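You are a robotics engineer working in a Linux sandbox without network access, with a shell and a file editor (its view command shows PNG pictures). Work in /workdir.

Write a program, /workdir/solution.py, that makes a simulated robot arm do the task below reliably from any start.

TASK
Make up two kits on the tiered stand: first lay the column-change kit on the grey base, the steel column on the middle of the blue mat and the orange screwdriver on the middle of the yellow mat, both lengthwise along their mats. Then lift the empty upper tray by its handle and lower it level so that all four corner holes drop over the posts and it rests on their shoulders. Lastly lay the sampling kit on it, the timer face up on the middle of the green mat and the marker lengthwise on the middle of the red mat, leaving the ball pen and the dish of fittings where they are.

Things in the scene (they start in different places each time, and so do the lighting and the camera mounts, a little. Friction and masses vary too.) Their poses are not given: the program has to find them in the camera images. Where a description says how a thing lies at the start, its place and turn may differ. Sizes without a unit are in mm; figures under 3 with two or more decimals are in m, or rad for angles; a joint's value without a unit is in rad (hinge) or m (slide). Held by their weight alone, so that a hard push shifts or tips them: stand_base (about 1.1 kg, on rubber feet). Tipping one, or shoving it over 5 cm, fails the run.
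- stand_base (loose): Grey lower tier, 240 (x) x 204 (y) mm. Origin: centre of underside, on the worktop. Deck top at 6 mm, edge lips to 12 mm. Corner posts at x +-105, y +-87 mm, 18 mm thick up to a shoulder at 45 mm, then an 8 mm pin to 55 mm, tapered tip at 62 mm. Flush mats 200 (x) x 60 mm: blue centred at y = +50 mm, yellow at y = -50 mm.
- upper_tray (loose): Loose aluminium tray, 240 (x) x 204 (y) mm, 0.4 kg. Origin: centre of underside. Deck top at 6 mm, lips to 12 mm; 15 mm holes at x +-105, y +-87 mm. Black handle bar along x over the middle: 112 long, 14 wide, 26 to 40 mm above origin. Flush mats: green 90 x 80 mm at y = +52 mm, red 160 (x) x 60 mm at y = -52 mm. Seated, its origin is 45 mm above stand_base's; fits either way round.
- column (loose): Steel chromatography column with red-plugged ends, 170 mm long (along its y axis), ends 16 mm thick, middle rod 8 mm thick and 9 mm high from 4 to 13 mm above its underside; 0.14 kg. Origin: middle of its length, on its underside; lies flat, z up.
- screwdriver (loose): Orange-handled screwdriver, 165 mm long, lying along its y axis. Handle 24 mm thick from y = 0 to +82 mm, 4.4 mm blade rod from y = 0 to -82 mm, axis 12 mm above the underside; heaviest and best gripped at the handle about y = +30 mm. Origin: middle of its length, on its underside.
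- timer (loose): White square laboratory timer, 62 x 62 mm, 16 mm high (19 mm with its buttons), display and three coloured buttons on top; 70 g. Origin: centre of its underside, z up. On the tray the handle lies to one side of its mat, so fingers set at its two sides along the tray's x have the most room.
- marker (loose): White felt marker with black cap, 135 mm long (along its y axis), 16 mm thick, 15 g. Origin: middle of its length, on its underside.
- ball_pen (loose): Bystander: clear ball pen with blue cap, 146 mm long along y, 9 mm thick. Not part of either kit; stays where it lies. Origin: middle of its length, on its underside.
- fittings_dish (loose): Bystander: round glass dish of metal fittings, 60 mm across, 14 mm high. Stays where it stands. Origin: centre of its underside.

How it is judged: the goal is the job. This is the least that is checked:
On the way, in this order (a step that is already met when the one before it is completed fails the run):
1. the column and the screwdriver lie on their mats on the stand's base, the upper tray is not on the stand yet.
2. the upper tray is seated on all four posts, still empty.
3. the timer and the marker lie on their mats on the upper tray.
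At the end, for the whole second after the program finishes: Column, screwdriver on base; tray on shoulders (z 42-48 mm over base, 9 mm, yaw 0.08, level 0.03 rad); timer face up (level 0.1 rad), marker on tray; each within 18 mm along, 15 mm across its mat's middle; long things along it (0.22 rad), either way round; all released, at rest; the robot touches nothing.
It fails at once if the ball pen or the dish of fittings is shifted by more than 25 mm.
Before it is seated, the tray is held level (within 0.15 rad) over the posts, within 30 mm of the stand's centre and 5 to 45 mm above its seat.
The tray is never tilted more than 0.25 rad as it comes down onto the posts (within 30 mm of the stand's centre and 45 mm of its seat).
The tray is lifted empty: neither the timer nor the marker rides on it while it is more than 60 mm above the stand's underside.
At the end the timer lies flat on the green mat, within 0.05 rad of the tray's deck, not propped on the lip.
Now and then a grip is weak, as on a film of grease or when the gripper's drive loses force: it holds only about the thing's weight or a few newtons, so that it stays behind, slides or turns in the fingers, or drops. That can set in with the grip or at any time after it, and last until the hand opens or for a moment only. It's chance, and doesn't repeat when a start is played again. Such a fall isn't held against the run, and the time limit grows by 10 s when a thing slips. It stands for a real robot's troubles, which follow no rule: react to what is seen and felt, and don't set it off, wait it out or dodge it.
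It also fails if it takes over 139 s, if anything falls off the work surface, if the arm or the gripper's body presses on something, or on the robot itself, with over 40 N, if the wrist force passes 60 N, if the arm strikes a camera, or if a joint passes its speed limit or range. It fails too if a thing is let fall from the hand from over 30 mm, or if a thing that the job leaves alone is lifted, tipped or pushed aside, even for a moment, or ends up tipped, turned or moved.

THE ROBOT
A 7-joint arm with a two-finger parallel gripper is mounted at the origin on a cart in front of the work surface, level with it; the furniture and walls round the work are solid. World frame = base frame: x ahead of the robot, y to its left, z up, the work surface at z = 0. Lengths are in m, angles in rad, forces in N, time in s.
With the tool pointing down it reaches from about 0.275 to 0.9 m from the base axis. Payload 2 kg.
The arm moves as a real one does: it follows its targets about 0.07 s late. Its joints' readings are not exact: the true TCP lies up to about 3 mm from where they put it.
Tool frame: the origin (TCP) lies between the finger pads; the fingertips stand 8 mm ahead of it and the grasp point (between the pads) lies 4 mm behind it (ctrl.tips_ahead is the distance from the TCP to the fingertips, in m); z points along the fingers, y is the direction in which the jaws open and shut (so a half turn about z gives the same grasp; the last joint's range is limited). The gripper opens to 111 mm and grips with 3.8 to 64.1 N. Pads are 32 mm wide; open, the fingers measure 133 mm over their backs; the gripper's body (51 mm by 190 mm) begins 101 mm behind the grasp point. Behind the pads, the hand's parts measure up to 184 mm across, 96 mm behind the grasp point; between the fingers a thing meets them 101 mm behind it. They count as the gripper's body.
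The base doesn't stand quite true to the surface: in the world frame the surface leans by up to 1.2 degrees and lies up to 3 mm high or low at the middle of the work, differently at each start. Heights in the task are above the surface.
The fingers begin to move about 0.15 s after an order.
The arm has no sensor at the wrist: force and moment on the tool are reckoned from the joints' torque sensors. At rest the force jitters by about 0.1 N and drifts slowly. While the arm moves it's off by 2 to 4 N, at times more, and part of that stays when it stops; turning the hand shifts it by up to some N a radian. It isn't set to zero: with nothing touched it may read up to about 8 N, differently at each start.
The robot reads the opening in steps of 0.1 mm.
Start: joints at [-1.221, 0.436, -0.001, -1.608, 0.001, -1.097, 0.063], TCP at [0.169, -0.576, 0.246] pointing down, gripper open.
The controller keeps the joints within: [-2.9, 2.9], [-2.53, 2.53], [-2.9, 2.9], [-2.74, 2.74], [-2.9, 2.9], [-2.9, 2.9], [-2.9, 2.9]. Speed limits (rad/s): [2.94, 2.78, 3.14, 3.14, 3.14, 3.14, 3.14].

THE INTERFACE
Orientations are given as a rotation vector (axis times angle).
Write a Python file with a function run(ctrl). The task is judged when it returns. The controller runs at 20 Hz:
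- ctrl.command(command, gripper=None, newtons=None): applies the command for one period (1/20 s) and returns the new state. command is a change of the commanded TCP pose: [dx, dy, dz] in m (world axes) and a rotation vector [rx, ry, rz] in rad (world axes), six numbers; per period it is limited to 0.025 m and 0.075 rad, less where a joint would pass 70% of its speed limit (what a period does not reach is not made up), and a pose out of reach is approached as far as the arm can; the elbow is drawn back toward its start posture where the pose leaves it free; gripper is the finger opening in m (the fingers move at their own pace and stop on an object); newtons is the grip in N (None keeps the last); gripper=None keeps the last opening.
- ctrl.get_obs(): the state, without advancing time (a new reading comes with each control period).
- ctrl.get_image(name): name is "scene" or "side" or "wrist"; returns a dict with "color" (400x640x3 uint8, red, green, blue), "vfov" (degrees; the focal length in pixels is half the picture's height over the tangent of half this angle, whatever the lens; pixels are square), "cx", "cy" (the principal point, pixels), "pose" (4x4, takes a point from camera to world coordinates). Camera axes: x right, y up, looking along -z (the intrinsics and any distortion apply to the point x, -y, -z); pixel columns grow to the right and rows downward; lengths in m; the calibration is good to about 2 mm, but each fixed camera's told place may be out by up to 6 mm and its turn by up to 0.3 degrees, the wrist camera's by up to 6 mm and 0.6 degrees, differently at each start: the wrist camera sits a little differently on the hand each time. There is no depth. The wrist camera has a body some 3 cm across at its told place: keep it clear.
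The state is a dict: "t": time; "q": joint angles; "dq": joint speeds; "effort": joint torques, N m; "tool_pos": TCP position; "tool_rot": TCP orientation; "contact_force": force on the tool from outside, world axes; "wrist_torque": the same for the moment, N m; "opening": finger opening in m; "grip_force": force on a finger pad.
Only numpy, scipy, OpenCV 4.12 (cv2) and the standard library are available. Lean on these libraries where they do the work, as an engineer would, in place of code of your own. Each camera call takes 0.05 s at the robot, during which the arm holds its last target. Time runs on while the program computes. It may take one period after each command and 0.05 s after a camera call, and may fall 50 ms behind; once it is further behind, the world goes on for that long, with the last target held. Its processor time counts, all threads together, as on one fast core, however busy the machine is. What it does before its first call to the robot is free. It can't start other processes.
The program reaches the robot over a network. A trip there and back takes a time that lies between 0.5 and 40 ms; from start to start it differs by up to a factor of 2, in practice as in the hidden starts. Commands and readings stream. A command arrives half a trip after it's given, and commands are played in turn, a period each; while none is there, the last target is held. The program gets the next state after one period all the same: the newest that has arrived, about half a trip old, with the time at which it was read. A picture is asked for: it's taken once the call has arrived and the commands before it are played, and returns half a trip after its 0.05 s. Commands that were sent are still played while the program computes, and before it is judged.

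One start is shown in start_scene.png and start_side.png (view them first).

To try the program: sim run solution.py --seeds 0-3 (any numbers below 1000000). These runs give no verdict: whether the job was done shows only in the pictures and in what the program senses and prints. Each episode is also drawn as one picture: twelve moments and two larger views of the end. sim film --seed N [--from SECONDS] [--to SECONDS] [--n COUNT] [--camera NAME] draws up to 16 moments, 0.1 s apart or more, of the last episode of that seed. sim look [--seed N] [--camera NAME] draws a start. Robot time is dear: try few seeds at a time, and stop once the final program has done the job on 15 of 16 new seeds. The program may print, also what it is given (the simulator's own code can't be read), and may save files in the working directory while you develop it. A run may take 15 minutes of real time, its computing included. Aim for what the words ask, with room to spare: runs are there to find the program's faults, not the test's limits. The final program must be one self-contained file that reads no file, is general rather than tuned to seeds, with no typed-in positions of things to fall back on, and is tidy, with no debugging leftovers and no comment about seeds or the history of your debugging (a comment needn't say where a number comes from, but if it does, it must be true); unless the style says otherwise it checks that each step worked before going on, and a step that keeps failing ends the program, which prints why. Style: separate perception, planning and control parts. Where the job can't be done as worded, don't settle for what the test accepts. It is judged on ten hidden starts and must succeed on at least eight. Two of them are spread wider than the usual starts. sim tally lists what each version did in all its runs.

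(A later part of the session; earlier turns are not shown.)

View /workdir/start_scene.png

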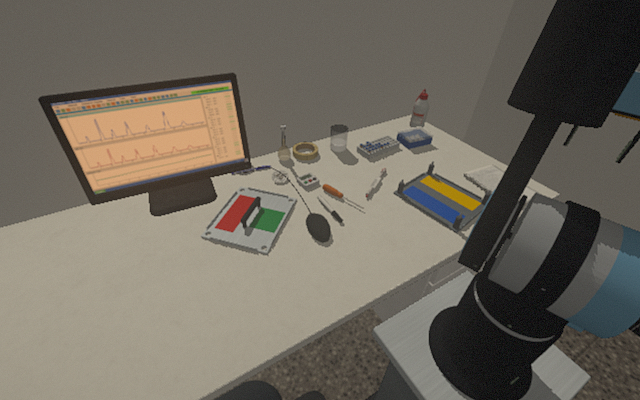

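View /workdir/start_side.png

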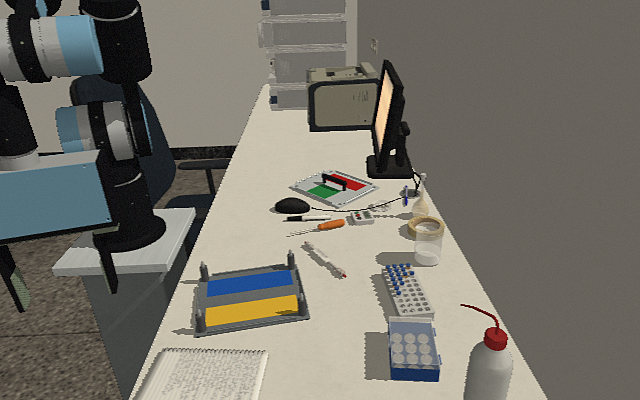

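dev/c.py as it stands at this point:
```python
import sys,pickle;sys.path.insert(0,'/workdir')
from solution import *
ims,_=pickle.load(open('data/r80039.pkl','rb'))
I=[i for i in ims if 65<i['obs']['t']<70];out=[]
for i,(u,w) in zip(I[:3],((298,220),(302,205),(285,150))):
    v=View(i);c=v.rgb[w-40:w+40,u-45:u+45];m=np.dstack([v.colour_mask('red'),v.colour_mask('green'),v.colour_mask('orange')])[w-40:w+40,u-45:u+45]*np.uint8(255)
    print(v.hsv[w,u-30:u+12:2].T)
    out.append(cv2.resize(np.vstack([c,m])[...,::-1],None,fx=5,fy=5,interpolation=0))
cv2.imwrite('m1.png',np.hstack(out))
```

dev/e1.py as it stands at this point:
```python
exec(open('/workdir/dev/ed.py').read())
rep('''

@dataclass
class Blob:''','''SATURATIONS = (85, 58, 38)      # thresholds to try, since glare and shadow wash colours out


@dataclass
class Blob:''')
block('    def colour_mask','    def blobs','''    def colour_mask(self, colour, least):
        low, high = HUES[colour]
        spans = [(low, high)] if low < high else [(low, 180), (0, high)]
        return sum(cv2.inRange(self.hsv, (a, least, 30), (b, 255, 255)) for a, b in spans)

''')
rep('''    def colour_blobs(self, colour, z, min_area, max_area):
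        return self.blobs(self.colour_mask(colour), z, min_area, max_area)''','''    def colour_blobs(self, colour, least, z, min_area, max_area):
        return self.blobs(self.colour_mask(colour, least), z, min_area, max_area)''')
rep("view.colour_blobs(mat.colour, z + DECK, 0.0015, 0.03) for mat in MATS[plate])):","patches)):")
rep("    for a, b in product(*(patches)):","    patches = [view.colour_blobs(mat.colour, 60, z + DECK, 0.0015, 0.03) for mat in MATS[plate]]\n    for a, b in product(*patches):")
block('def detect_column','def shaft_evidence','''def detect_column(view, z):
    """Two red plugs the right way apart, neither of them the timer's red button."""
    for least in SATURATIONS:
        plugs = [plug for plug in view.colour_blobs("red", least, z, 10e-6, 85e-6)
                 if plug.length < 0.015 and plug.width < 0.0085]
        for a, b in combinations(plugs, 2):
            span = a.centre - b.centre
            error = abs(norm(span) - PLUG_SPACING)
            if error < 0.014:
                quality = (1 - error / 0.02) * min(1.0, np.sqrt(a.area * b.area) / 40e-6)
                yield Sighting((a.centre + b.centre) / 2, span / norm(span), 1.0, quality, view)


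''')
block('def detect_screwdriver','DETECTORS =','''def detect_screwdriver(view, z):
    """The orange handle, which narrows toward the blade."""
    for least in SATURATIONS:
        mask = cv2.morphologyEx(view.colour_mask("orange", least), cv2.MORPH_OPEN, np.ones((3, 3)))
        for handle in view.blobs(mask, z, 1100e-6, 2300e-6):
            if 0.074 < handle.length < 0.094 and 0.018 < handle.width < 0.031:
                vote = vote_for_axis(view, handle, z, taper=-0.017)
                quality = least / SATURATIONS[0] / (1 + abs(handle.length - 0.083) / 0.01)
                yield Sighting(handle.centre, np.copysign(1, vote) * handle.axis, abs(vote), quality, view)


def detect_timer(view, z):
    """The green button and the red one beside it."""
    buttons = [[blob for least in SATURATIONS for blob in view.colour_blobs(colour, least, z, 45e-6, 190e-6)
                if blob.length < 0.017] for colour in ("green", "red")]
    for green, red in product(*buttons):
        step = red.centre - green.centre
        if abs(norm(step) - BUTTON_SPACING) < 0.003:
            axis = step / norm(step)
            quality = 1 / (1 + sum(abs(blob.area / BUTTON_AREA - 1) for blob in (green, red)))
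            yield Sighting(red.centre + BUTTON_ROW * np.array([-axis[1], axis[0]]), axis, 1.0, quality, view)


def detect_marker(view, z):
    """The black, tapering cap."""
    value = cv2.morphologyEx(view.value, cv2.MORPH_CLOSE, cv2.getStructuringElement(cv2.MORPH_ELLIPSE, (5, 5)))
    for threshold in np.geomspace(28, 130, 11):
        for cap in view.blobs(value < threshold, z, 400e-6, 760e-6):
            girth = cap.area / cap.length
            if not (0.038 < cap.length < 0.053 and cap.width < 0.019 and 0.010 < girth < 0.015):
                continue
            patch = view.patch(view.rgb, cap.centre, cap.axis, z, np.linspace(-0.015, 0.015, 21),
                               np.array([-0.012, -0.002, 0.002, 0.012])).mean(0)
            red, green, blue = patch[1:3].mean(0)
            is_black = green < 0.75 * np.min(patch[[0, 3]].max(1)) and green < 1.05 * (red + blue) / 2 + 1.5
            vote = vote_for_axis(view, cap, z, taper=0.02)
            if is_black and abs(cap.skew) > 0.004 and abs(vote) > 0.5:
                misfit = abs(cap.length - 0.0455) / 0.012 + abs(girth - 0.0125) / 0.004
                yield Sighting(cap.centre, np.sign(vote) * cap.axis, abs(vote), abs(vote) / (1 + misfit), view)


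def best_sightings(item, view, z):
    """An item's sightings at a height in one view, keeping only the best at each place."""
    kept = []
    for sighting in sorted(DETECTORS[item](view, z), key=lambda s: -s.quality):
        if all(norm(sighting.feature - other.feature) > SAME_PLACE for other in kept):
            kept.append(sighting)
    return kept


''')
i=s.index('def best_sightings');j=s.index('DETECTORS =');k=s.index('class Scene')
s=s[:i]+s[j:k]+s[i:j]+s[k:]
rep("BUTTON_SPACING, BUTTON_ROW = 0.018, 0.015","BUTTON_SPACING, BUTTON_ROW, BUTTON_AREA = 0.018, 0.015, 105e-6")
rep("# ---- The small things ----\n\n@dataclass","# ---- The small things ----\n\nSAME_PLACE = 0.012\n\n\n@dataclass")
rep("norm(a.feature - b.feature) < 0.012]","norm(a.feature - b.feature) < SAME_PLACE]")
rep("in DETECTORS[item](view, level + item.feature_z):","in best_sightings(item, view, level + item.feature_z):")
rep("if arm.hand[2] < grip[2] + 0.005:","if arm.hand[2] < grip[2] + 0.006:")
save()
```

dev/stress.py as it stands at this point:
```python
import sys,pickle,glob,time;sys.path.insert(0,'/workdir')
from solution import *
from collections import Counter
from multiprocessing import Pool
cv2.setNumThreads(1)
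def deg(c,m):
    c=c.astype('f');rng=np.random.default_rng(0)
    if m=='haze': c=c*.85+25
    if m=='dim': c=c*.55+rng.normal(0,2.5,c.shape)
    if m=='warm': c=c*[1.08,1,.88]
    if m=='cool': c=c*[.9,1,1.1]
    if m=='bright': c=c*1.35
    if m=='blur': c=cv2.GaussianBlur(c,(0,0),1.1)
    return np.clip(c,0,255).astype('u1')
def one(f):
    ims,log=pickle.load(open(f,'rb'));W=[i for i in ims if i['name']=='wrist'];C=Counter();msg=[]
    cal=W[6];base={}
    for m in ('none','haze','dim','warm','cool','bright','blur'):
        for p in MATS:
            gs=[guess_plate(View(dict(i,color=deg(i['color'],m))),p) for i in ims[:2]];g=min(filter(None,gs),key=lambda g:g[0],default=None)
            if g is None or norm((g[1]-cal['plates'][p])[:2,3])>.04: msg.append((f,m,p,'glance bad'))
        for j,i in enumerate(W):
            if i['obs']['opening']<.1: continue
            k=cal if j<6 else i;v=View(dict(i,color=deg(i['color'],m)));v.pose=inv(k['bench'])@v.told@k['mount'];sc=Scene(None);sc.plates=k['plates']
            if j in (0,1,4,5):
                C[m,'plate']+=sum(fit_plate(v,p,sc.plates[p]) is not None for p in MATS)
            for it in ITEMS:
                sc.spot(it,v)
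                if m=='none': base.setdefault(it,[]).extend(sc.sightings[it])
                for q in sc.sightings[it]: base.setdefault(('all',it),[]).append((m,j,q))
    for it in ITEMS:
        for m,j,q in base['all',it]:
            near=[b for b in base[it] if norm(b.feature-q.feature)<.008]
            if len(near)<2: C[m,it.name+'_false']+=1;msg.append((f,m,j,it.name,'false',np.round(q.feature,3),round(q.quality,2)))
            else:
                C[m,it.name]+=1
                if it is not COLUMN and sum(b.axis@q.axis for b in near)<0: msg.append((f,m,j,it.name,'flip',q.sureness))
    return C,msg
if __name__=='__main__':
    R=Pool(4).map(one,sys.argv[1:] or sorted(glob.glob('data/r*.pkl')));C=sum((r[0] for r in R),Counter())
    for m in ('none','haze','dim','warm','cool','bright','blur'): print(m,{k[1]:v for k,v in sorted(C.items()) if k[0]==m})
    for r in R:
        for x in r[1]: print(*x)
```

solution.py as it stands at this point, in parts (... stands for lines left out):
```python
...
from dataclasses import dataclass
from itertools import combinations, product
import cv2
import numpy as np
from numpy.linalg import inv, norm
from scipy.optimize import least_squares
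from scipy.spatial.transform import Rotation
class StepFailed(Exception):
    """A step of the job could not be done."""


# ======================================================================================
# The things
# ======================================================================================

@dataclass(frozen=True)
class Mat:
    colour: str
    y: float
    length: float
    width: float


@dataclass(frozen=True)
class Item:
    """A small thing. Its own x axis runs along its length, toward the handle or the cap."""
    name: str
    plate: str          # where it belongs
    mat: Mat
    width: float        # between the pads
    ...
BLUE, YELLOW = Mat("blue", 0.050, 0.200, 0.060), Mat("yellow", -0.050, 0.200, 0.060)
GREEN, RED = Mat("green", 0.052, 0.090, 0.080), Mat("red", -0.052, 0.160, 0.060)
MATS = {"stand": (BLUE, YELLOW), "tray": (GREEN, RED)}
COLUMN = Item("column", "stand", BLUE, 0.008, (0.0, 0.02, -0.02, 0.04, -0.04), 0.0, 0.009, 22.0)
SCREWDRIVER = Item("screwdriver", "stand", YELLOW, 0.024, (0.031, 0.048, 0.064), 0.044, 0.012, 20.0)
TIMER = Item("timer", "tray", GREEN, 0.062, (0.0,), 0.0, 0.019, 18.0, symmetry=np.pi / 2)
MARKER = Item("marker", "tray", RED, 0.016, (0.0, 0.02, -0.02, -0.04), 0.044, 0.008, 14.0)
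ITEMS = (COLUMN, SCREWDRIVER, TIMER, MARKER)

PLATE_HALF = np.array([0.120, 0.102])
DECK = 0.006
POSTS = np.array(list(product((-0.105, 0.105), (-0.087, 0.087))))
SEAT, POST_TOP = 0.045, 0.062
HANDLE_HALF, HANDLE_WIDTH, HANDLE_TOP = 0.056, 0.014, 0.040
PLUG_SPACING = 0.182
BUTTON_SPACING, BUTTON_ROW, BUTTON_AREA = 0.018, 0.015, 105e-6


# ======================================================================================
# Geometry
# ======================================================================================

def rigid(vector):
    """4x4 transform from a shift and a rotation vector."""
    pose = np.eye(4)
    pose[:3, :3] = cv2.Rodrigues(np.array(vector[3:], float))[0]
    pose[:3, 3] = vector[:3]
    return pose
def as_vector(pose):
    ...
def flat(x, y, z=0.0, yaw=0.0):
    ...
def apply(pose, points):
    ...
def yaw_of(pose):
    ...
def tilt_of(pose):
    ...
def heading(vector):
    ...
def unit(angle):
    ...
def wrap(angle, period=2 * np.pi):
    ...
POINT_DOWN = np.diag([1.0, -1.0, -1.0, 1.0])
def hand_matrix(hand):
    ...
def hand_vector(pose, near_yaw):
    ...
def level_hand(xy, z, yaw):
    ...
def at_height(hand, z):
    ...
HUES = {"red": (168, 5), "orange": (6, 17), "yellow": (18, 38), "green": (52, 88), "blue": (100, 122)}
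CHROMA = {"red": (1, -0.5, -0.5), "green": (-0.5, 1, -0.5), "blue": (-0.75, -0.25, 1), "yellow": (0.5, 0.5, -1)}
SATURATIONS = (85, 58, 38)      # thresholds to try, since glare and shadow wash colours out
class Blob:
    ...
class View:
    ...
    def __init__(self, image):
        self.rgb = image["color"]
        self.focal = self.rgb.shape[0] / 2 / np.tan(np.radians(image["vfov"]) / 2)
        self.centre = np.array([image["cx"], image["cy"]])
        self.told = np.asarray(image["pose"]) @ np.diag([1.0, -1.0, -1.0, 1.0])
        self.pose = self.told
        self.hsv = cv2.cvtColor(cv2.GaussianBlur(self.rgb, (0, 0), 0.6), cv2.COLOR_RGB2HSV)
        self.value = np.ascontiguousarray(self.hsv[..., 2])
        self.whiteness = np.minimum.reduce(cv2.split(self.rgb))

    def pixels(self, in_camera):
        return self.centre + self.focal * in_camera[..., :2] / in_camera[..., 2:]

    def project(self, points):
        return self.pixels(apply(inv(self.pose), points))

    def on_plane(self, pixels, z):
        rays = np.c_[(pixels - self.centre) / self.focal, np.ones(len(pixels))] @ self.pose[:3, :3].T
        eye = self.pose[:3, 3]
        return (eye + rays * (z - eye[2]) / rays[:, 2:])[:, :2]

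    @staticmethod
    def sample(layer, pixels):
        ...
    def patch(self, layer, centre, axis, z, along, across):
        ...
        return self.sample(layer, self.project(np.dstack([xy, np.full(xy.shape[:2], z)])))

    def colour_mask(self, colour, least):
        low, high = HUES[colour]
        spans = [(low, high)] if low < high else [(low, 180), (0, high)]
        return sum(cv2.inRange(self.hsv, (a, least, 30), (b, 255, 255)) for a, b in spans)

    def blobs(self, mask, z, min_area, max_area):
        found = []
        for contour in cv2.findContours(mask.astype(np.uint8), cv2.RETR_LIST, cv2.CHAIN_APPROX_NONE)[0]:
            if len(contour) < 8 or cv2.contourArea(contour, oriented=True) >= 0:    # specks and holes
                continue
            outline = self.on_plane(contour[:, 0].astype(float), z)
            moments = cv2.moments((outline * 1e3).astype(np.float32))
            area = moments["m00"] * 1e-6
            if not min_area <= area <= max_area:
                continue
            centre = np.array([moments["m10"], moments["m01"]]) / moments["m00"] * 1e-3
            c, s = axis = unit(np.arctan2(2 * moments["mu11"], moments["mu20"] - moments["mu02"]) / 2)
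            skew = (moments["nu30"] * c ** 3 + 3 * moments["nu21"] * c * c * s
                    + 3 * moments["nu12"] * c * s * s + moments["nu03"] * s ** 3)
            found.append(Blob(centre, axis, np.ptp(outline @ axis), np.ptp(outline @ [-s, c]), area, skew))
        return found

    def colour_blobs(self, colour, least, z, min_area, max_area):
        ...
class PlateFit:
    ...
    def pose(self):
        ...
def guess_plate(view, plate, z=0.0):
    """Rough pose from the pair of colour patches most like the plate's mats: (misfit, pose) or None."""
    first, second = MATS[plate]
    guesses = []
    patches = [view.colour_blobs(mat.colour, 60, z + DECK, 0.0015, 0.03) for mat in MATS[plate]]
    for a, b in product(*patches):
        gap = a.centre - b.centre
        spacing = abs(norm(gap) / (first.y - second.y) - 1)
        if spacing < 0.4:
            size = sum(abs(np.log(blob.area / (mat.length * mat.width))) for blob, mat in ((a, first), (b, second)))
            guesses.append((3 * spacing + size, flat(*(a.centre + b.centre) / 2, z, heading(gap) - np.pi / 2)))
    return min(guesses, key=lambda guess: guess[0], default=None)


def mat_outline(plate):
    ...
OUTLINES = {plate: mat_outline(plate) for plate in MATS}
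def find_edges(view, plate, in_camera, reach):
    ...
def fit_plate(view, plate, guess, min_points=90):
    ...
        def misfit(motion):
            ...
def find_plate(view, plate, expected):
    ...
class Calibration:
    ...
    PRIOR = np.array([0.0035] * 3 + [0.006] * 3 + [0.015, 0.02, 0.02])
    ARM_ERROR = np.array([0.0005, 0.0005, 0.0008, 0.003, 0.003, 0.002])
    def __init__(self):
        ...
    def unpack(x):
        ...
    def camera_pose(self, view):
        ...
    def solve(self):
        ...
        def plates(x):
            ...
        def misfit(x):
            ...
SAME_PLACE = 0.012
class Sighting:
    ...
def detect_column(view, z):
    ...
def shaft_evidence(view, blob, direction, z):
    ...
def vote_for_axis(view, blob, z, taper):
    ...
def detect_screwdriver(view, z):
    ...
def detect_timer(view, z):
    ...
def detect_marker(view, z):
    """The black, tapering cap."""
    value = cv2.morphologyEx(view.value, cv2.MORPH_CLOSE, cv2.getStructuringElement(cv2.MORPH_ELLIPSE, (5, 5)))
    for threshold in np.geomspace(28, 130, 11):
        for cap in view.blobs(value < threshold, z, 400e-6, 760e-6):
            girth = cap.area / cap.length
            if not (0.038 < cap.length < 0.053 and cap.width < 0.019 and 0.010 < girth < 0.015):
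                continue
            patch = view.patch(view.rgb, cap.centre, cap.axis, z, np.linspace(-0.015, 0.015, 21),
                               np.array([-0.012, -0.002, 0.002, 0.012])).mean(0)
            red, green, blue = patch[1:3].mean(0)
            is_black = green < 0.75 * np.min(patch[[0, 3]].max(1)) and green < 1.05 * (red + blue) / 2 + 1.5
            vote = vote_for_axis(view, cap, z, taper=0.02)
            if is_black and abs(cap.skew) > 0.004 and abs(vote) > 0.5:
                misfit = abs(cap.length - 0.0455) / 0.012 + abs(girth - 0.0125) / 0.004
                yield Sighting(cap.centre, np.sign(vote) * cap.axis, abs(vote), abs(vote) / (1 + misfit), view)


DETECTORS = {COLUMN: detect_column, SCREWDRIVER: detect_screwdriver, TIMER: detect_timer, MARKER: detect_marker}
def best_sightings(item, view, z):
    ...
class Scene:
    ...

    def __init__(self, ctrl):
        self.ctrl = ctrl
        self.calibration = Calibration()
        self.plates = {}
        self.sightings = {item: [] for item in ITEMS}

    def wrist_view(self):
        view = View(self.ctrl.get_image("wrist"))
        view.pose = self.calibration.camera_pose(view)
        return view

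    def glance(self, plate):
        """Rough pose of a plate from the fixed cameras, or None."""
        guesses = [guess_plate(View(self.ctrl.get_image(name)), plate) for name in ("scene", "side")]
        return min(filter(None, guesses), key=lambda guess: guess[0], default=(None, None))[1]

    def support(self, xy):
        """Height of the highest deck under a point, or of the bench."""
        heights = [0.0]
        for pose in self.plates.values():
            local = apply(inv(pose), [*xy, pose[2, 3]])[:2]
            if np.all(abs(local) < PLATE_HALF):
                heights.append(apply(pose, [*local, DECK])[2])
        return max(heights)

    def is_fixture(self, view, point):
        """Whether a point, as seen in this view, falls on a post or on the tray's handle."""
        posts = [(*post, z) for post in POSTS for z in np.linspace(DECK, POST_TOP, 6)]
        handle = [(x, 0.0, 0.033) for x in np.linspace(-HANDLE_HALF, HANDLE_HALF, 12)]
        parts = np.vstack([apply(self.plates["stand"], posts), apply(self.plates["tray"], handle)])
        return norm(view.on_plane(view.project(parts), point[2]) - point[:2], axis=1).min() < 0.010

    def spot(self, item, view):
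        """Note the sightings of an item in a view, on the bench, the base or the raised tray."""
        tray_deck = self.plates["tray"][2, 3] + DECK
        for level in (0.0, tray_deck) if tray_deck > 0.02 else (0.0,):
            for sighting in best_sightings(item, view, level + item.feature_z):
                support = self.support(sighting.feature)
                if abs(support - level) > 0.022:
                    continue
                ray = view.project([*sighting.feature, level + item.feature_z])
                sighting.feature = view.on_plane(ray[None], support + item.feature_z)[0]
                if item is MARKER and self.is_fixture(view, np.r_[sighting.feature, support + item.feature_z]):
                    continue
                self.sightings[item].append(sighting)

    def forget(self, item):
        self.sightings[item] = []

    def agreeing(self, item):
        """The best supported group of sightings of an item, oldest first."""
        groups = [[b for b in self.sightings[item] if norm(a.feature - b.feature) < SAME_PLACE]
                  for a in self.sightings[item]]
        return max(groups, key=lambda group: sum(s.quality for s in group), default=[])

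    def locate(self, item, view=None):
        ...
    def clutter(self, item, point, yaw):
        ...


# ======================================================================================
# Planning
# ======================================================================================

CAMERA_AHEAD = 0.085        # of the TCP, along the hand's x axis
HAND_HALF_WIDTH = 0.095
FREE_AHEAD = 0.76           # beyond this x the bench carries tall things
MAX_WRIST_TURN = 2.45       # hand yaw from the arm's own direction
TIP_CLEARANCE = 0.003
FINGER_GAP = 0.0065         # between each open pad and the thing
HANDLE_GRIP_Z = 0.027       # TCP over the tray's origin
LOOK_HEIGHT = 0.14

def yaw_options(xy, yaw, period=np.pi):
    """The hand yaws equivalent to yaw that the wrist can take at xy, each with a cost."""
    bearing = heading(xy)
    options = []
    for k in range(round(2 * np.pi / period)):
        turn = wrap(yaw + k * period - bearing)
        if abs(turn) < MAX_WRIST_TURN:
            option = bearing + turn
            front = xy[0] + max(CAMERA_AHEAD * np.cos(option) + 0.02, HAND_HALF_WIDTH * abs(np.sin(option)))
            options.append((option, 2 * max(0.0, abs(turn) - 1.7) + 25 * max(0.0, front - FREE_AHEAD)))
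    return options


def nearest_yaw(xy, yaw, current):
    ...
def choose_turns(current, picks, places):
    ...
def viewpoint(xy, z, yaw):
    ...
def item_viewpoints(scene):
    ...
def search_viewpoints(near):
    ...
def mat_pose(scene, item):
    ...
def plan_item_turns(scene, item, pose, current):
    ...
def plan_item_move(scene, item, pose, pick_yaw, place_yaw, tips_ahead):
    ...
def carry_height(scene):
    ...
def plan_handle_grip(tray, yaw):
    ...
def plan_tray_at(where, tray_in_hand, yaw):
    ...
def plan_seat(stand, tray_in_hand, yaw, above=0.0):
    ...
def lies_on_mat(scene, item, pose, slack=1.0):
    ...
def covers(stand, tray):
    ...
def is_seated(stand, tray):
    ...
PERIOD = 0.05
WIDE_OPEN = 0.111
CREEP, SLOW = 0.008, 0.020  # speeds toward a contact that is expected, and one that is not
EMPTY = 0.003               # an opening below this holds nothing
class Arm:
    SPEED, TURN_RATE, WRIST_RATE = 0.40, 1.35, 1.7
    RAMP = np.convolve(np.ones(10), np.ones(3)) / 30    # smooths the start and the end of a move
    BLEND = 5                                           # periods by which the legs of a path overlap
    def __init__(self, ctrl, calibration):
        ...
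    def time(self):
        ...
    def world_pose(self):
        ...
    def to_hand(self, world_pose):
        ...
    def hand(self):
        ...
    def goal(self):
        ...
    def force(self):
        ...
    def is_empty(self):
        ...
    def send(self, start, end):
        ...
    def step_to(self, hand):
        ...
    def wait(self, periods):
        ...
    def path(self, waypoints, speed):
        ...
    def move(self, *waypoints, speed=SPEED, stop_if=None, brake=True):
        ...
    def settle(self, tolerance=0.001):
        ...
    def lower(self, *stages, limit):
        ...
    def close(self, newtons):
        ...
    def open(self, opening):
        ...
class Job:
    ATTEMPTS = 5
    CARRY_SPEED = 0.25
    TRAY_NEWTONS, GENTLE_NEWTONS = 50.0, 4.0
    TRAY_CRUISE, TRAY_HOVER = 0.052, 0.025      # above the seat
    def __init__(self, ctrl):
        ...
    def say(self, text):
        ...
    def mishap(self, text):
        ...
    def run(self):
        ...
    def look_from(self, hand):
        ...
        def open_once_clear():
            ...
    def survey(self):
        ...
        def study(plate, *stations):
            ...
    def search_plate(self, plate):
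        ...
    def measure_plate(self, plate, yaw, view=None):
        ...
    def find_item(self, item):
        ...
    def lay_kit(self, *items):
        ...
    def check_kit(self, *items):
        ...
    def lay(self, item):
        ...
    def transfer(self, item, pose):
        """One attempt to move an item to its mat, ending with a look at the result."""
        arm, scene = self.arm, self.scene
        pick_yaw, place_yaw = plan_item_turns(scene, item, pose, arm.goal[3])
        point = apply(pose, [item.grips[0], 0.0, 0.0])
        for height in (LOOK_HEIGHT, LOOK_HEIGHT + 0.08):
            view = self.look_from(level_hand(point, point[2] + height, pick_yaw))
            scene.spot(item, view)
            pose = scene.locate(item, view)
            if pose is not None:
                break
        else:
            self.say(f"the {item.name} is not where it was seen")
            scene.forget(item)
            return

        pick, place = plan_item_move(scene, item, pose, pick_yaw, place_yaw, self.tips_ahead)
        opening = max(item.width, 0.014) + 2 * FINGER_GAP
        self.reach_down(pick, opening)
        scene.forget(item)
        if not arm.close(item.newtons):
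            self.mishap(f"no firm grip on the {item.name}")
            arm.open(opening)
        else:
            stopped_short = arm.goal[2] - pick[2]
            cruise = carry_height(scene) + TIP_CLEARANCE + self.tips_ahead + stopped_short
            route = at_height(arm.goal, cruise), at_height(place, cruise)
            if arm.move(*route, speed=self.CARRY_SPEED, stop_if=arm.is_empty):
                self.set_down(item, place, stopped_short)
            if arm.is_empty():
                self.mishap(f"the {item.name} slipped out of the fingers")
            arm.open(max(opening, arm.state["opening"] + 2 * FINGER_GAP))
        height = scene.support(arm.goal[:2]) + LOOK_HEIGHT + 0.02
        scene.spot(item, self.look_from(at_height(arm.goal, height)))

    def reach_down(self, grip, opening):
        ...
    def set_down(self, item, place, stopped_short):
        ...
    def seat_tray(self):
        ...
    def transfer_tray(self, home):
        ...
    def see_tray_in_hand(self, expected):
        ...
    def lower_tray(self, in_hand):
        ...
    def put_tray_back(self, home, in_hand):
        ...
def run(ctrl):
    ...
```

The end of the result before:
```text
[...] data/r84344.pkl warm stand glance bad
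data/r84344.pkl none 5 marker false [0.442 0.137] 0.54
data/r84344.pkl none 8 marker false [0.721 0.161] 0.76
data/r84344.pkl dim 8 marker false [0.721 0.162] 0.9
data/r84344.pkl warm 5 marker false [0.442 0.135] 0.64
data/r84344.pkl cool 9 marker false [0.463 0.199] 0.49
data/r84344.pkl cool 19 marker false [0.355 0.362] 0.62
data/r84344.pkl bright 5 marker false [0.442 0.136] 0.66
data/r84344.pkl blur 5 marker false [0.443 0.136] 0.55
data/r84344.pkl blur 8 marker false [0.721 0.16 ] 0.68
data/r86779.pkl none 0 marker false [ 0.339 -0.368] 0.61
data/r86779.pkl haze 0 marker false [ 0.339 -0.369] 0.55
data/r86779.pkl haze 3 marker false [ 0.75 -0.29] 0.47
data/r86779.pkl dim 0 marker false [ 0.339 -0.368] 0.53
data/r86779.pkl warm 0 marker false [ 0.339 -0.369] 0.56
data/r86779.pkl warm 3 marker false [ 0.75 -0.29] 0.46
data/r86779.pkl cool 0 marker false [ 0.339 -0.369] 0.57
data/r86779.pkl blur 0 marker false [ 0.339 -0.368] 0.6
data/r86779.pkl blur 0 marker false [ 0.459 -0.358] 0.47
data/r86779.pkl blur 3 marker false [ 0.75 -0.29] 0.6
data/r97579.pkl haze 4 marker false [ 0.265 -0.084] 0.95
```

```bash
cd /workdir; cat > dev/c.py <<'E'
import sys,pickle;sys.path.insert(0,'/workdir')
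from solution import *
L=[('r100691',6,.492,-.072),('r100691',15,.49,-.141),('r67971',0,.582,-.14),('r80039',16,.742,-.328),('r84344',5,.442,.137),('r84344',8,.721,.161),('r86779',0,.339,-.368),('r80039',8,.761,.029),('r97579',4,.265,-.084)]
a=[]
for f,j,x,y in L:
    W=[i for i in pickle.load(open(f'data/{f}.pkl','rb'))[0] if i['name']=='wrist'];i=W[j];k=W[6] if j<6 else i
    v=View(i);v.pose=inv(k['bench'])@v.told@k['mount'];c=v.rgb[...,::-1].copy();cv2.circle(c,v.project([x,y,.008]).astype(int),30,(255,0,255));a.append(c)
cv2.imwrite('m1.png',np.vstack([np.hstack(a[i:i+3]) for i in (0,3,6)]))
E
python3 dev/c.py
```

View /workdir/m1.png

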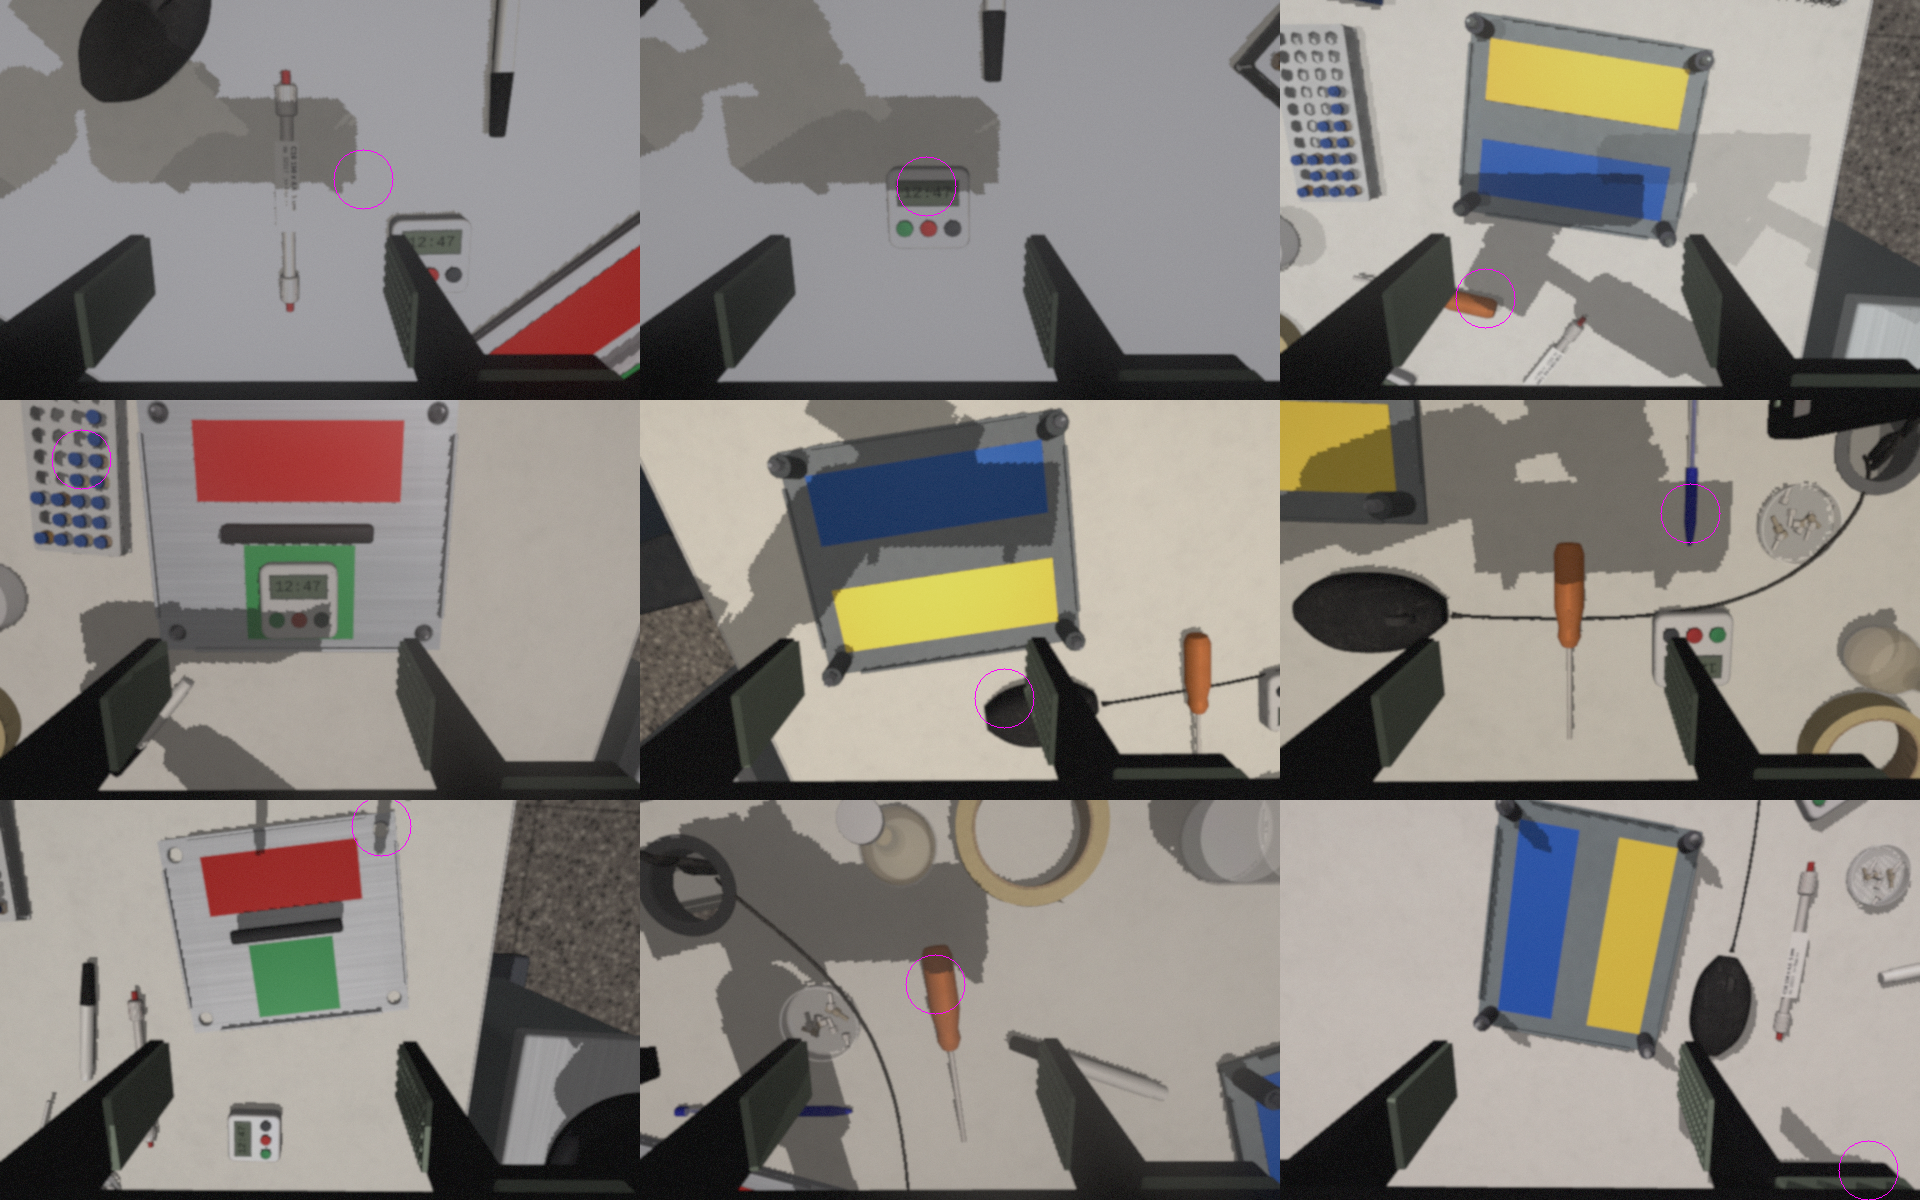

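```bash
cd /workdir; cat > dev/e2.py <<'E'
exec(open('/workdir/dev/ed.py').read())
rep('''        self.whiteness = np.minimum.reduce(cv2.split(self.rgb))
''','''        self.whiteness = np.minimum.reduce(cv2.split(self.rgb))
        self.blocked = np.ones(self.value.shape, np.uint8)      # where a patch may be cut short
        self.blocked[1:-1, 1:-1] = 0

    def block_hand(self, tool_to_camera, opening):
        """Mark the fingers and the gripper's body as blocked."""
        fingers = [[(x, side * (opening / 2 + y), z) for x in (-PAD_HALF, PAD_HALF) for y, z in FINGER_OUTLINE]
                   for side in (-1, 1)]
        body = list(product((-0.06, BODY_HALF[0]), (-BODY_HALF[1], BODY_HALF[1]), (-0.105,)))
        for part in (*fingers, body):
            outline = cv2.convexHull(self.pixels(apply(tool_to_camera, part)).round().astype(np.int32))
            cv2.fillConvexPoly(self.blocked, outline, 1)
            cv2.polylines(self.blocked, [outline], True, 1, 9)
''')
rep('''BUTTON_SPACING, BUTTON_ROW, BUTTON_AREA = 0.018, 0.015, 105e-6
''','''BUTTON_SPACING, BUTTON_ROW, BUTTON_AREA = 0.018, 0.015, 105e-6

# The gripper, in the tool frame.
PAD_HALF = 0.016
FINGER_OUTLINE = ((0.0, 0.008), (0.008, 0.008), (0.036, -0.100), (0.0, -0.100))    # (y beyond the pad, z)
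BODY_HALF = (0.0255, 0.095)
''')
rep("HAND_HALF_WIDTH = 0.095\n","");rep("HAND_HALF_WIDTH *","BODY_HALF[1] *")
rep('''    def blobs(self, mask, z, min_area, max_area):
''','''    def blobs(self, mask, z, min_area, max_area, whole=True):
        """A mask's patches within a range of area; if whole, only those that nothing cuts short."""
''')
rep('''                continue
            outline = self.on_plane''','''                continue
            if whole and self.blocked[contour[:, 0, 1], contour[:, 0, 0]].any():
                continue
            outline = self.on_plane''')
rep("[view.colour_blobs(mat.colour, 60, z + DECK, 0.0015, 0.03) for mat in MATS[plate]]","[view.blobs(view.colour_mask(mat.colour, 70), z + DECK, 0.0015, 0.03, whole=False)\n               for mat in MATS[plate]]")
rep('''            red, green, blue = patch[1:3].mean(0)
            is_black = green < 0.75 * np.min(patch[[0, 3]].max(1)) and green < 1.05 * (red + blue) / 2 + 1.5
''','''            red, green, blue = colour = patch[1:3].mean(0)
            contrast = 1 - colour.max() / patch[[0, 3]].max(1).min()
            neutral = np.ptp(colour) < 0.16 * green + 3 and green < 1.05 * (red + blue) / 2 + 1.5
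''')
rep('''            if is_black and abs(cap.skew) > 0.004 and abs(vote) > 0.5:
''','''            if neutral and contrast > 0.25 and cap.skew * np.sign(vote) > 0.004 and abs(vote) > 0.5:
''')
rep('''                yield Sighting(cap.centre, np.sign(vote) * cap.axis, abs(vote), abs(vote) / (1 + misfit), view)''','''                quality = contrast * abs(vote) / (1 + misfit)
                yield Sighting(cap.centre, np.sign(vote) * cap.axis, abs(vote), quality, view)''')
rep('''    def wrist_view(self):
        view = View(self.ctrl.get_image("wrist"))
        view.pose = self.calibration.camera_pose(view)
''','''    def wrist_view(self):
        view = View(self.ctrl.get_image("wrist"))
        view.pose = self.calibration.camera_pose(view)
        state = self.ctrl.get_obs()
        tool = rigid(np.r_[state["tool_pos"], state["tool_rot"]])
        view.block_hand(inv(view.told @ self.calibration.mount) @ tool, state["opening"])
''')
block('    def is_fixture','    def spot','''    def is_known_dark(self, view, point):
        """Whether a point, as seen in this view, falls on a post, the tray's handle or the timer."""
        posts = [(*post, z) for post in POSTS for z in np.linspace(DECK, POST_TOP, 6)]
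        handle = [(x, 0.0, 0.033) for x in np.linspace(-HANDLE_HALF, HANDLE_HALF, 12)]
        parts = [apply(self.plates["stand"], posts), apply(self.plates["tray"], handle)]
        timer = self.locate(TIMER)
        if timer is not None:
            parts.append(apply(timer, list(product((-0.015, 0.0, 0.015), (-0.015, 0.0, 0.015), (0.016,)))))
        return norm(view.on_plane(view.project(np.vstack(parts)), point[2]) - point[:2], axis=1).min() < 0.010

''')
rep("self.is_fixture(view, np.r_[sighting.feature, support + item.feature_z])","self.is_known_dark(view, [*sighting.feature, support + item.feature_z])")
rep('''    def agreeing(self''','''    def doubt(self, item):
        """Drop the sightings that an item's present pose rests on."""
        wrong = self.agreeing(item)
        self.sightings[item] = [s for s in self.sightings[item] if s not in wrong]

    def agreeing(self''')
rep("@dataclass\nclass Sighting","@dataclass(eq=False)\nclass Sighting")
rep('''is not where it was seen")
            scene.forget(item)''','''is not where it was seen")
            scene.doubt(item)''')
save()
r=open('/workdir/dev/stress.py').read()
r=r.replace(";sc=Scene(None);",";v.block_hand(inv(v.told@i['mount'])@rigid(np.r_[i['obs']['tool_pos'],i['obs']['tool_rot']]),i['obs']['opening']);sc=Scene(None);")
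open('/workdir/dev/stress.py','w').write(r)
E
python3 dev/e2.py; OMP_NUM_THREADS=1 python3 dev/stress.py
cat > dev/c.py <<'E'
import sys,pickle;sys.path.insert(0,'/workdir')
from solution import *
a=[]
for f,j in [('r100691',6),('r100691',0),('r67971',0),('r80039',16),('r84344',5),('r84344',13)]:
    W=[i for i in pickle.load(open(f'data/{f}.pkl','rb'))[0] if i['name']=='wrist'];i=W[j]
    v=View(i);v.block_hand(inv(v.told@i['mount'])@rigid(np.r_[i['obs']['tool_pos'],i['obs']['tool_rot']]),i['obs']['opening']);c=v.rgb[...,::-1].copy();c[...,2]+=v.blocked*50;a.append(c)
cv2.imwrite('m1.png',np.vstack([np.hstack(a[i:i+3]) for i in (0,3)]))
E
python3 dev/c.py
```

View /workdir/m1.png

```text
none {'column': 39, 'marker': 38, 'marker_false': 1, 'plate': 28, 'screwdriver': 33, 'timer': 55}
haze {'column': 39, 'marker': 38, 'marker_false': 1, 'plate': 28, 'screwdriver': 33, 'timer': 55}
dim {'column': 39, 'marker': 38, 'plate': 28, 'screwdriver': 33, 'timer': 55}
warm {'column': 36, 'marker': 26, 'marker_false': 1, 'plate': 28, 'screwdriver': 33, 'timer': 49}
cool {'column': 39, 'marker': 37, 'marker_false': 2, 'plate': 28, 'screwdriver': 33, 'timer': 55}
bright {'column': 39, 'marker': 34, 'marker_false': 1, 'plate': 28, 'screwdriver': 33, 'timer': 55}
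blur {'column': 39, 'marker': 37, 'marker_false': 1, 'plate': 28, 'screwdriver': 33, 'timer': 55}
data/r80039.pkl haze 8 screwdriver flip 0.05370141687136426
data/r80039.pkl haze 23 marker false [ 0.598 -0.344] 0.43
data/r80039.pkl cool 21 marker false [ 0.598 -0.345] 0.69
data/r80039.pkl cool 23 marker false [ 0.598 -0.344] 0.61
data/r84344.pkl warm stand glance bad
data/r84344.pkl none 5 marker false [0.442 0.137] 0.22
data/r84344.pkl warm 5 marker false [0.442 0.135] 0.25
data/r84344.pkl bright 5 marker false [0.442 0.136] 0.26
data/r84344.pkl blur 5 marker false [0.443 0.136] 0.22
```

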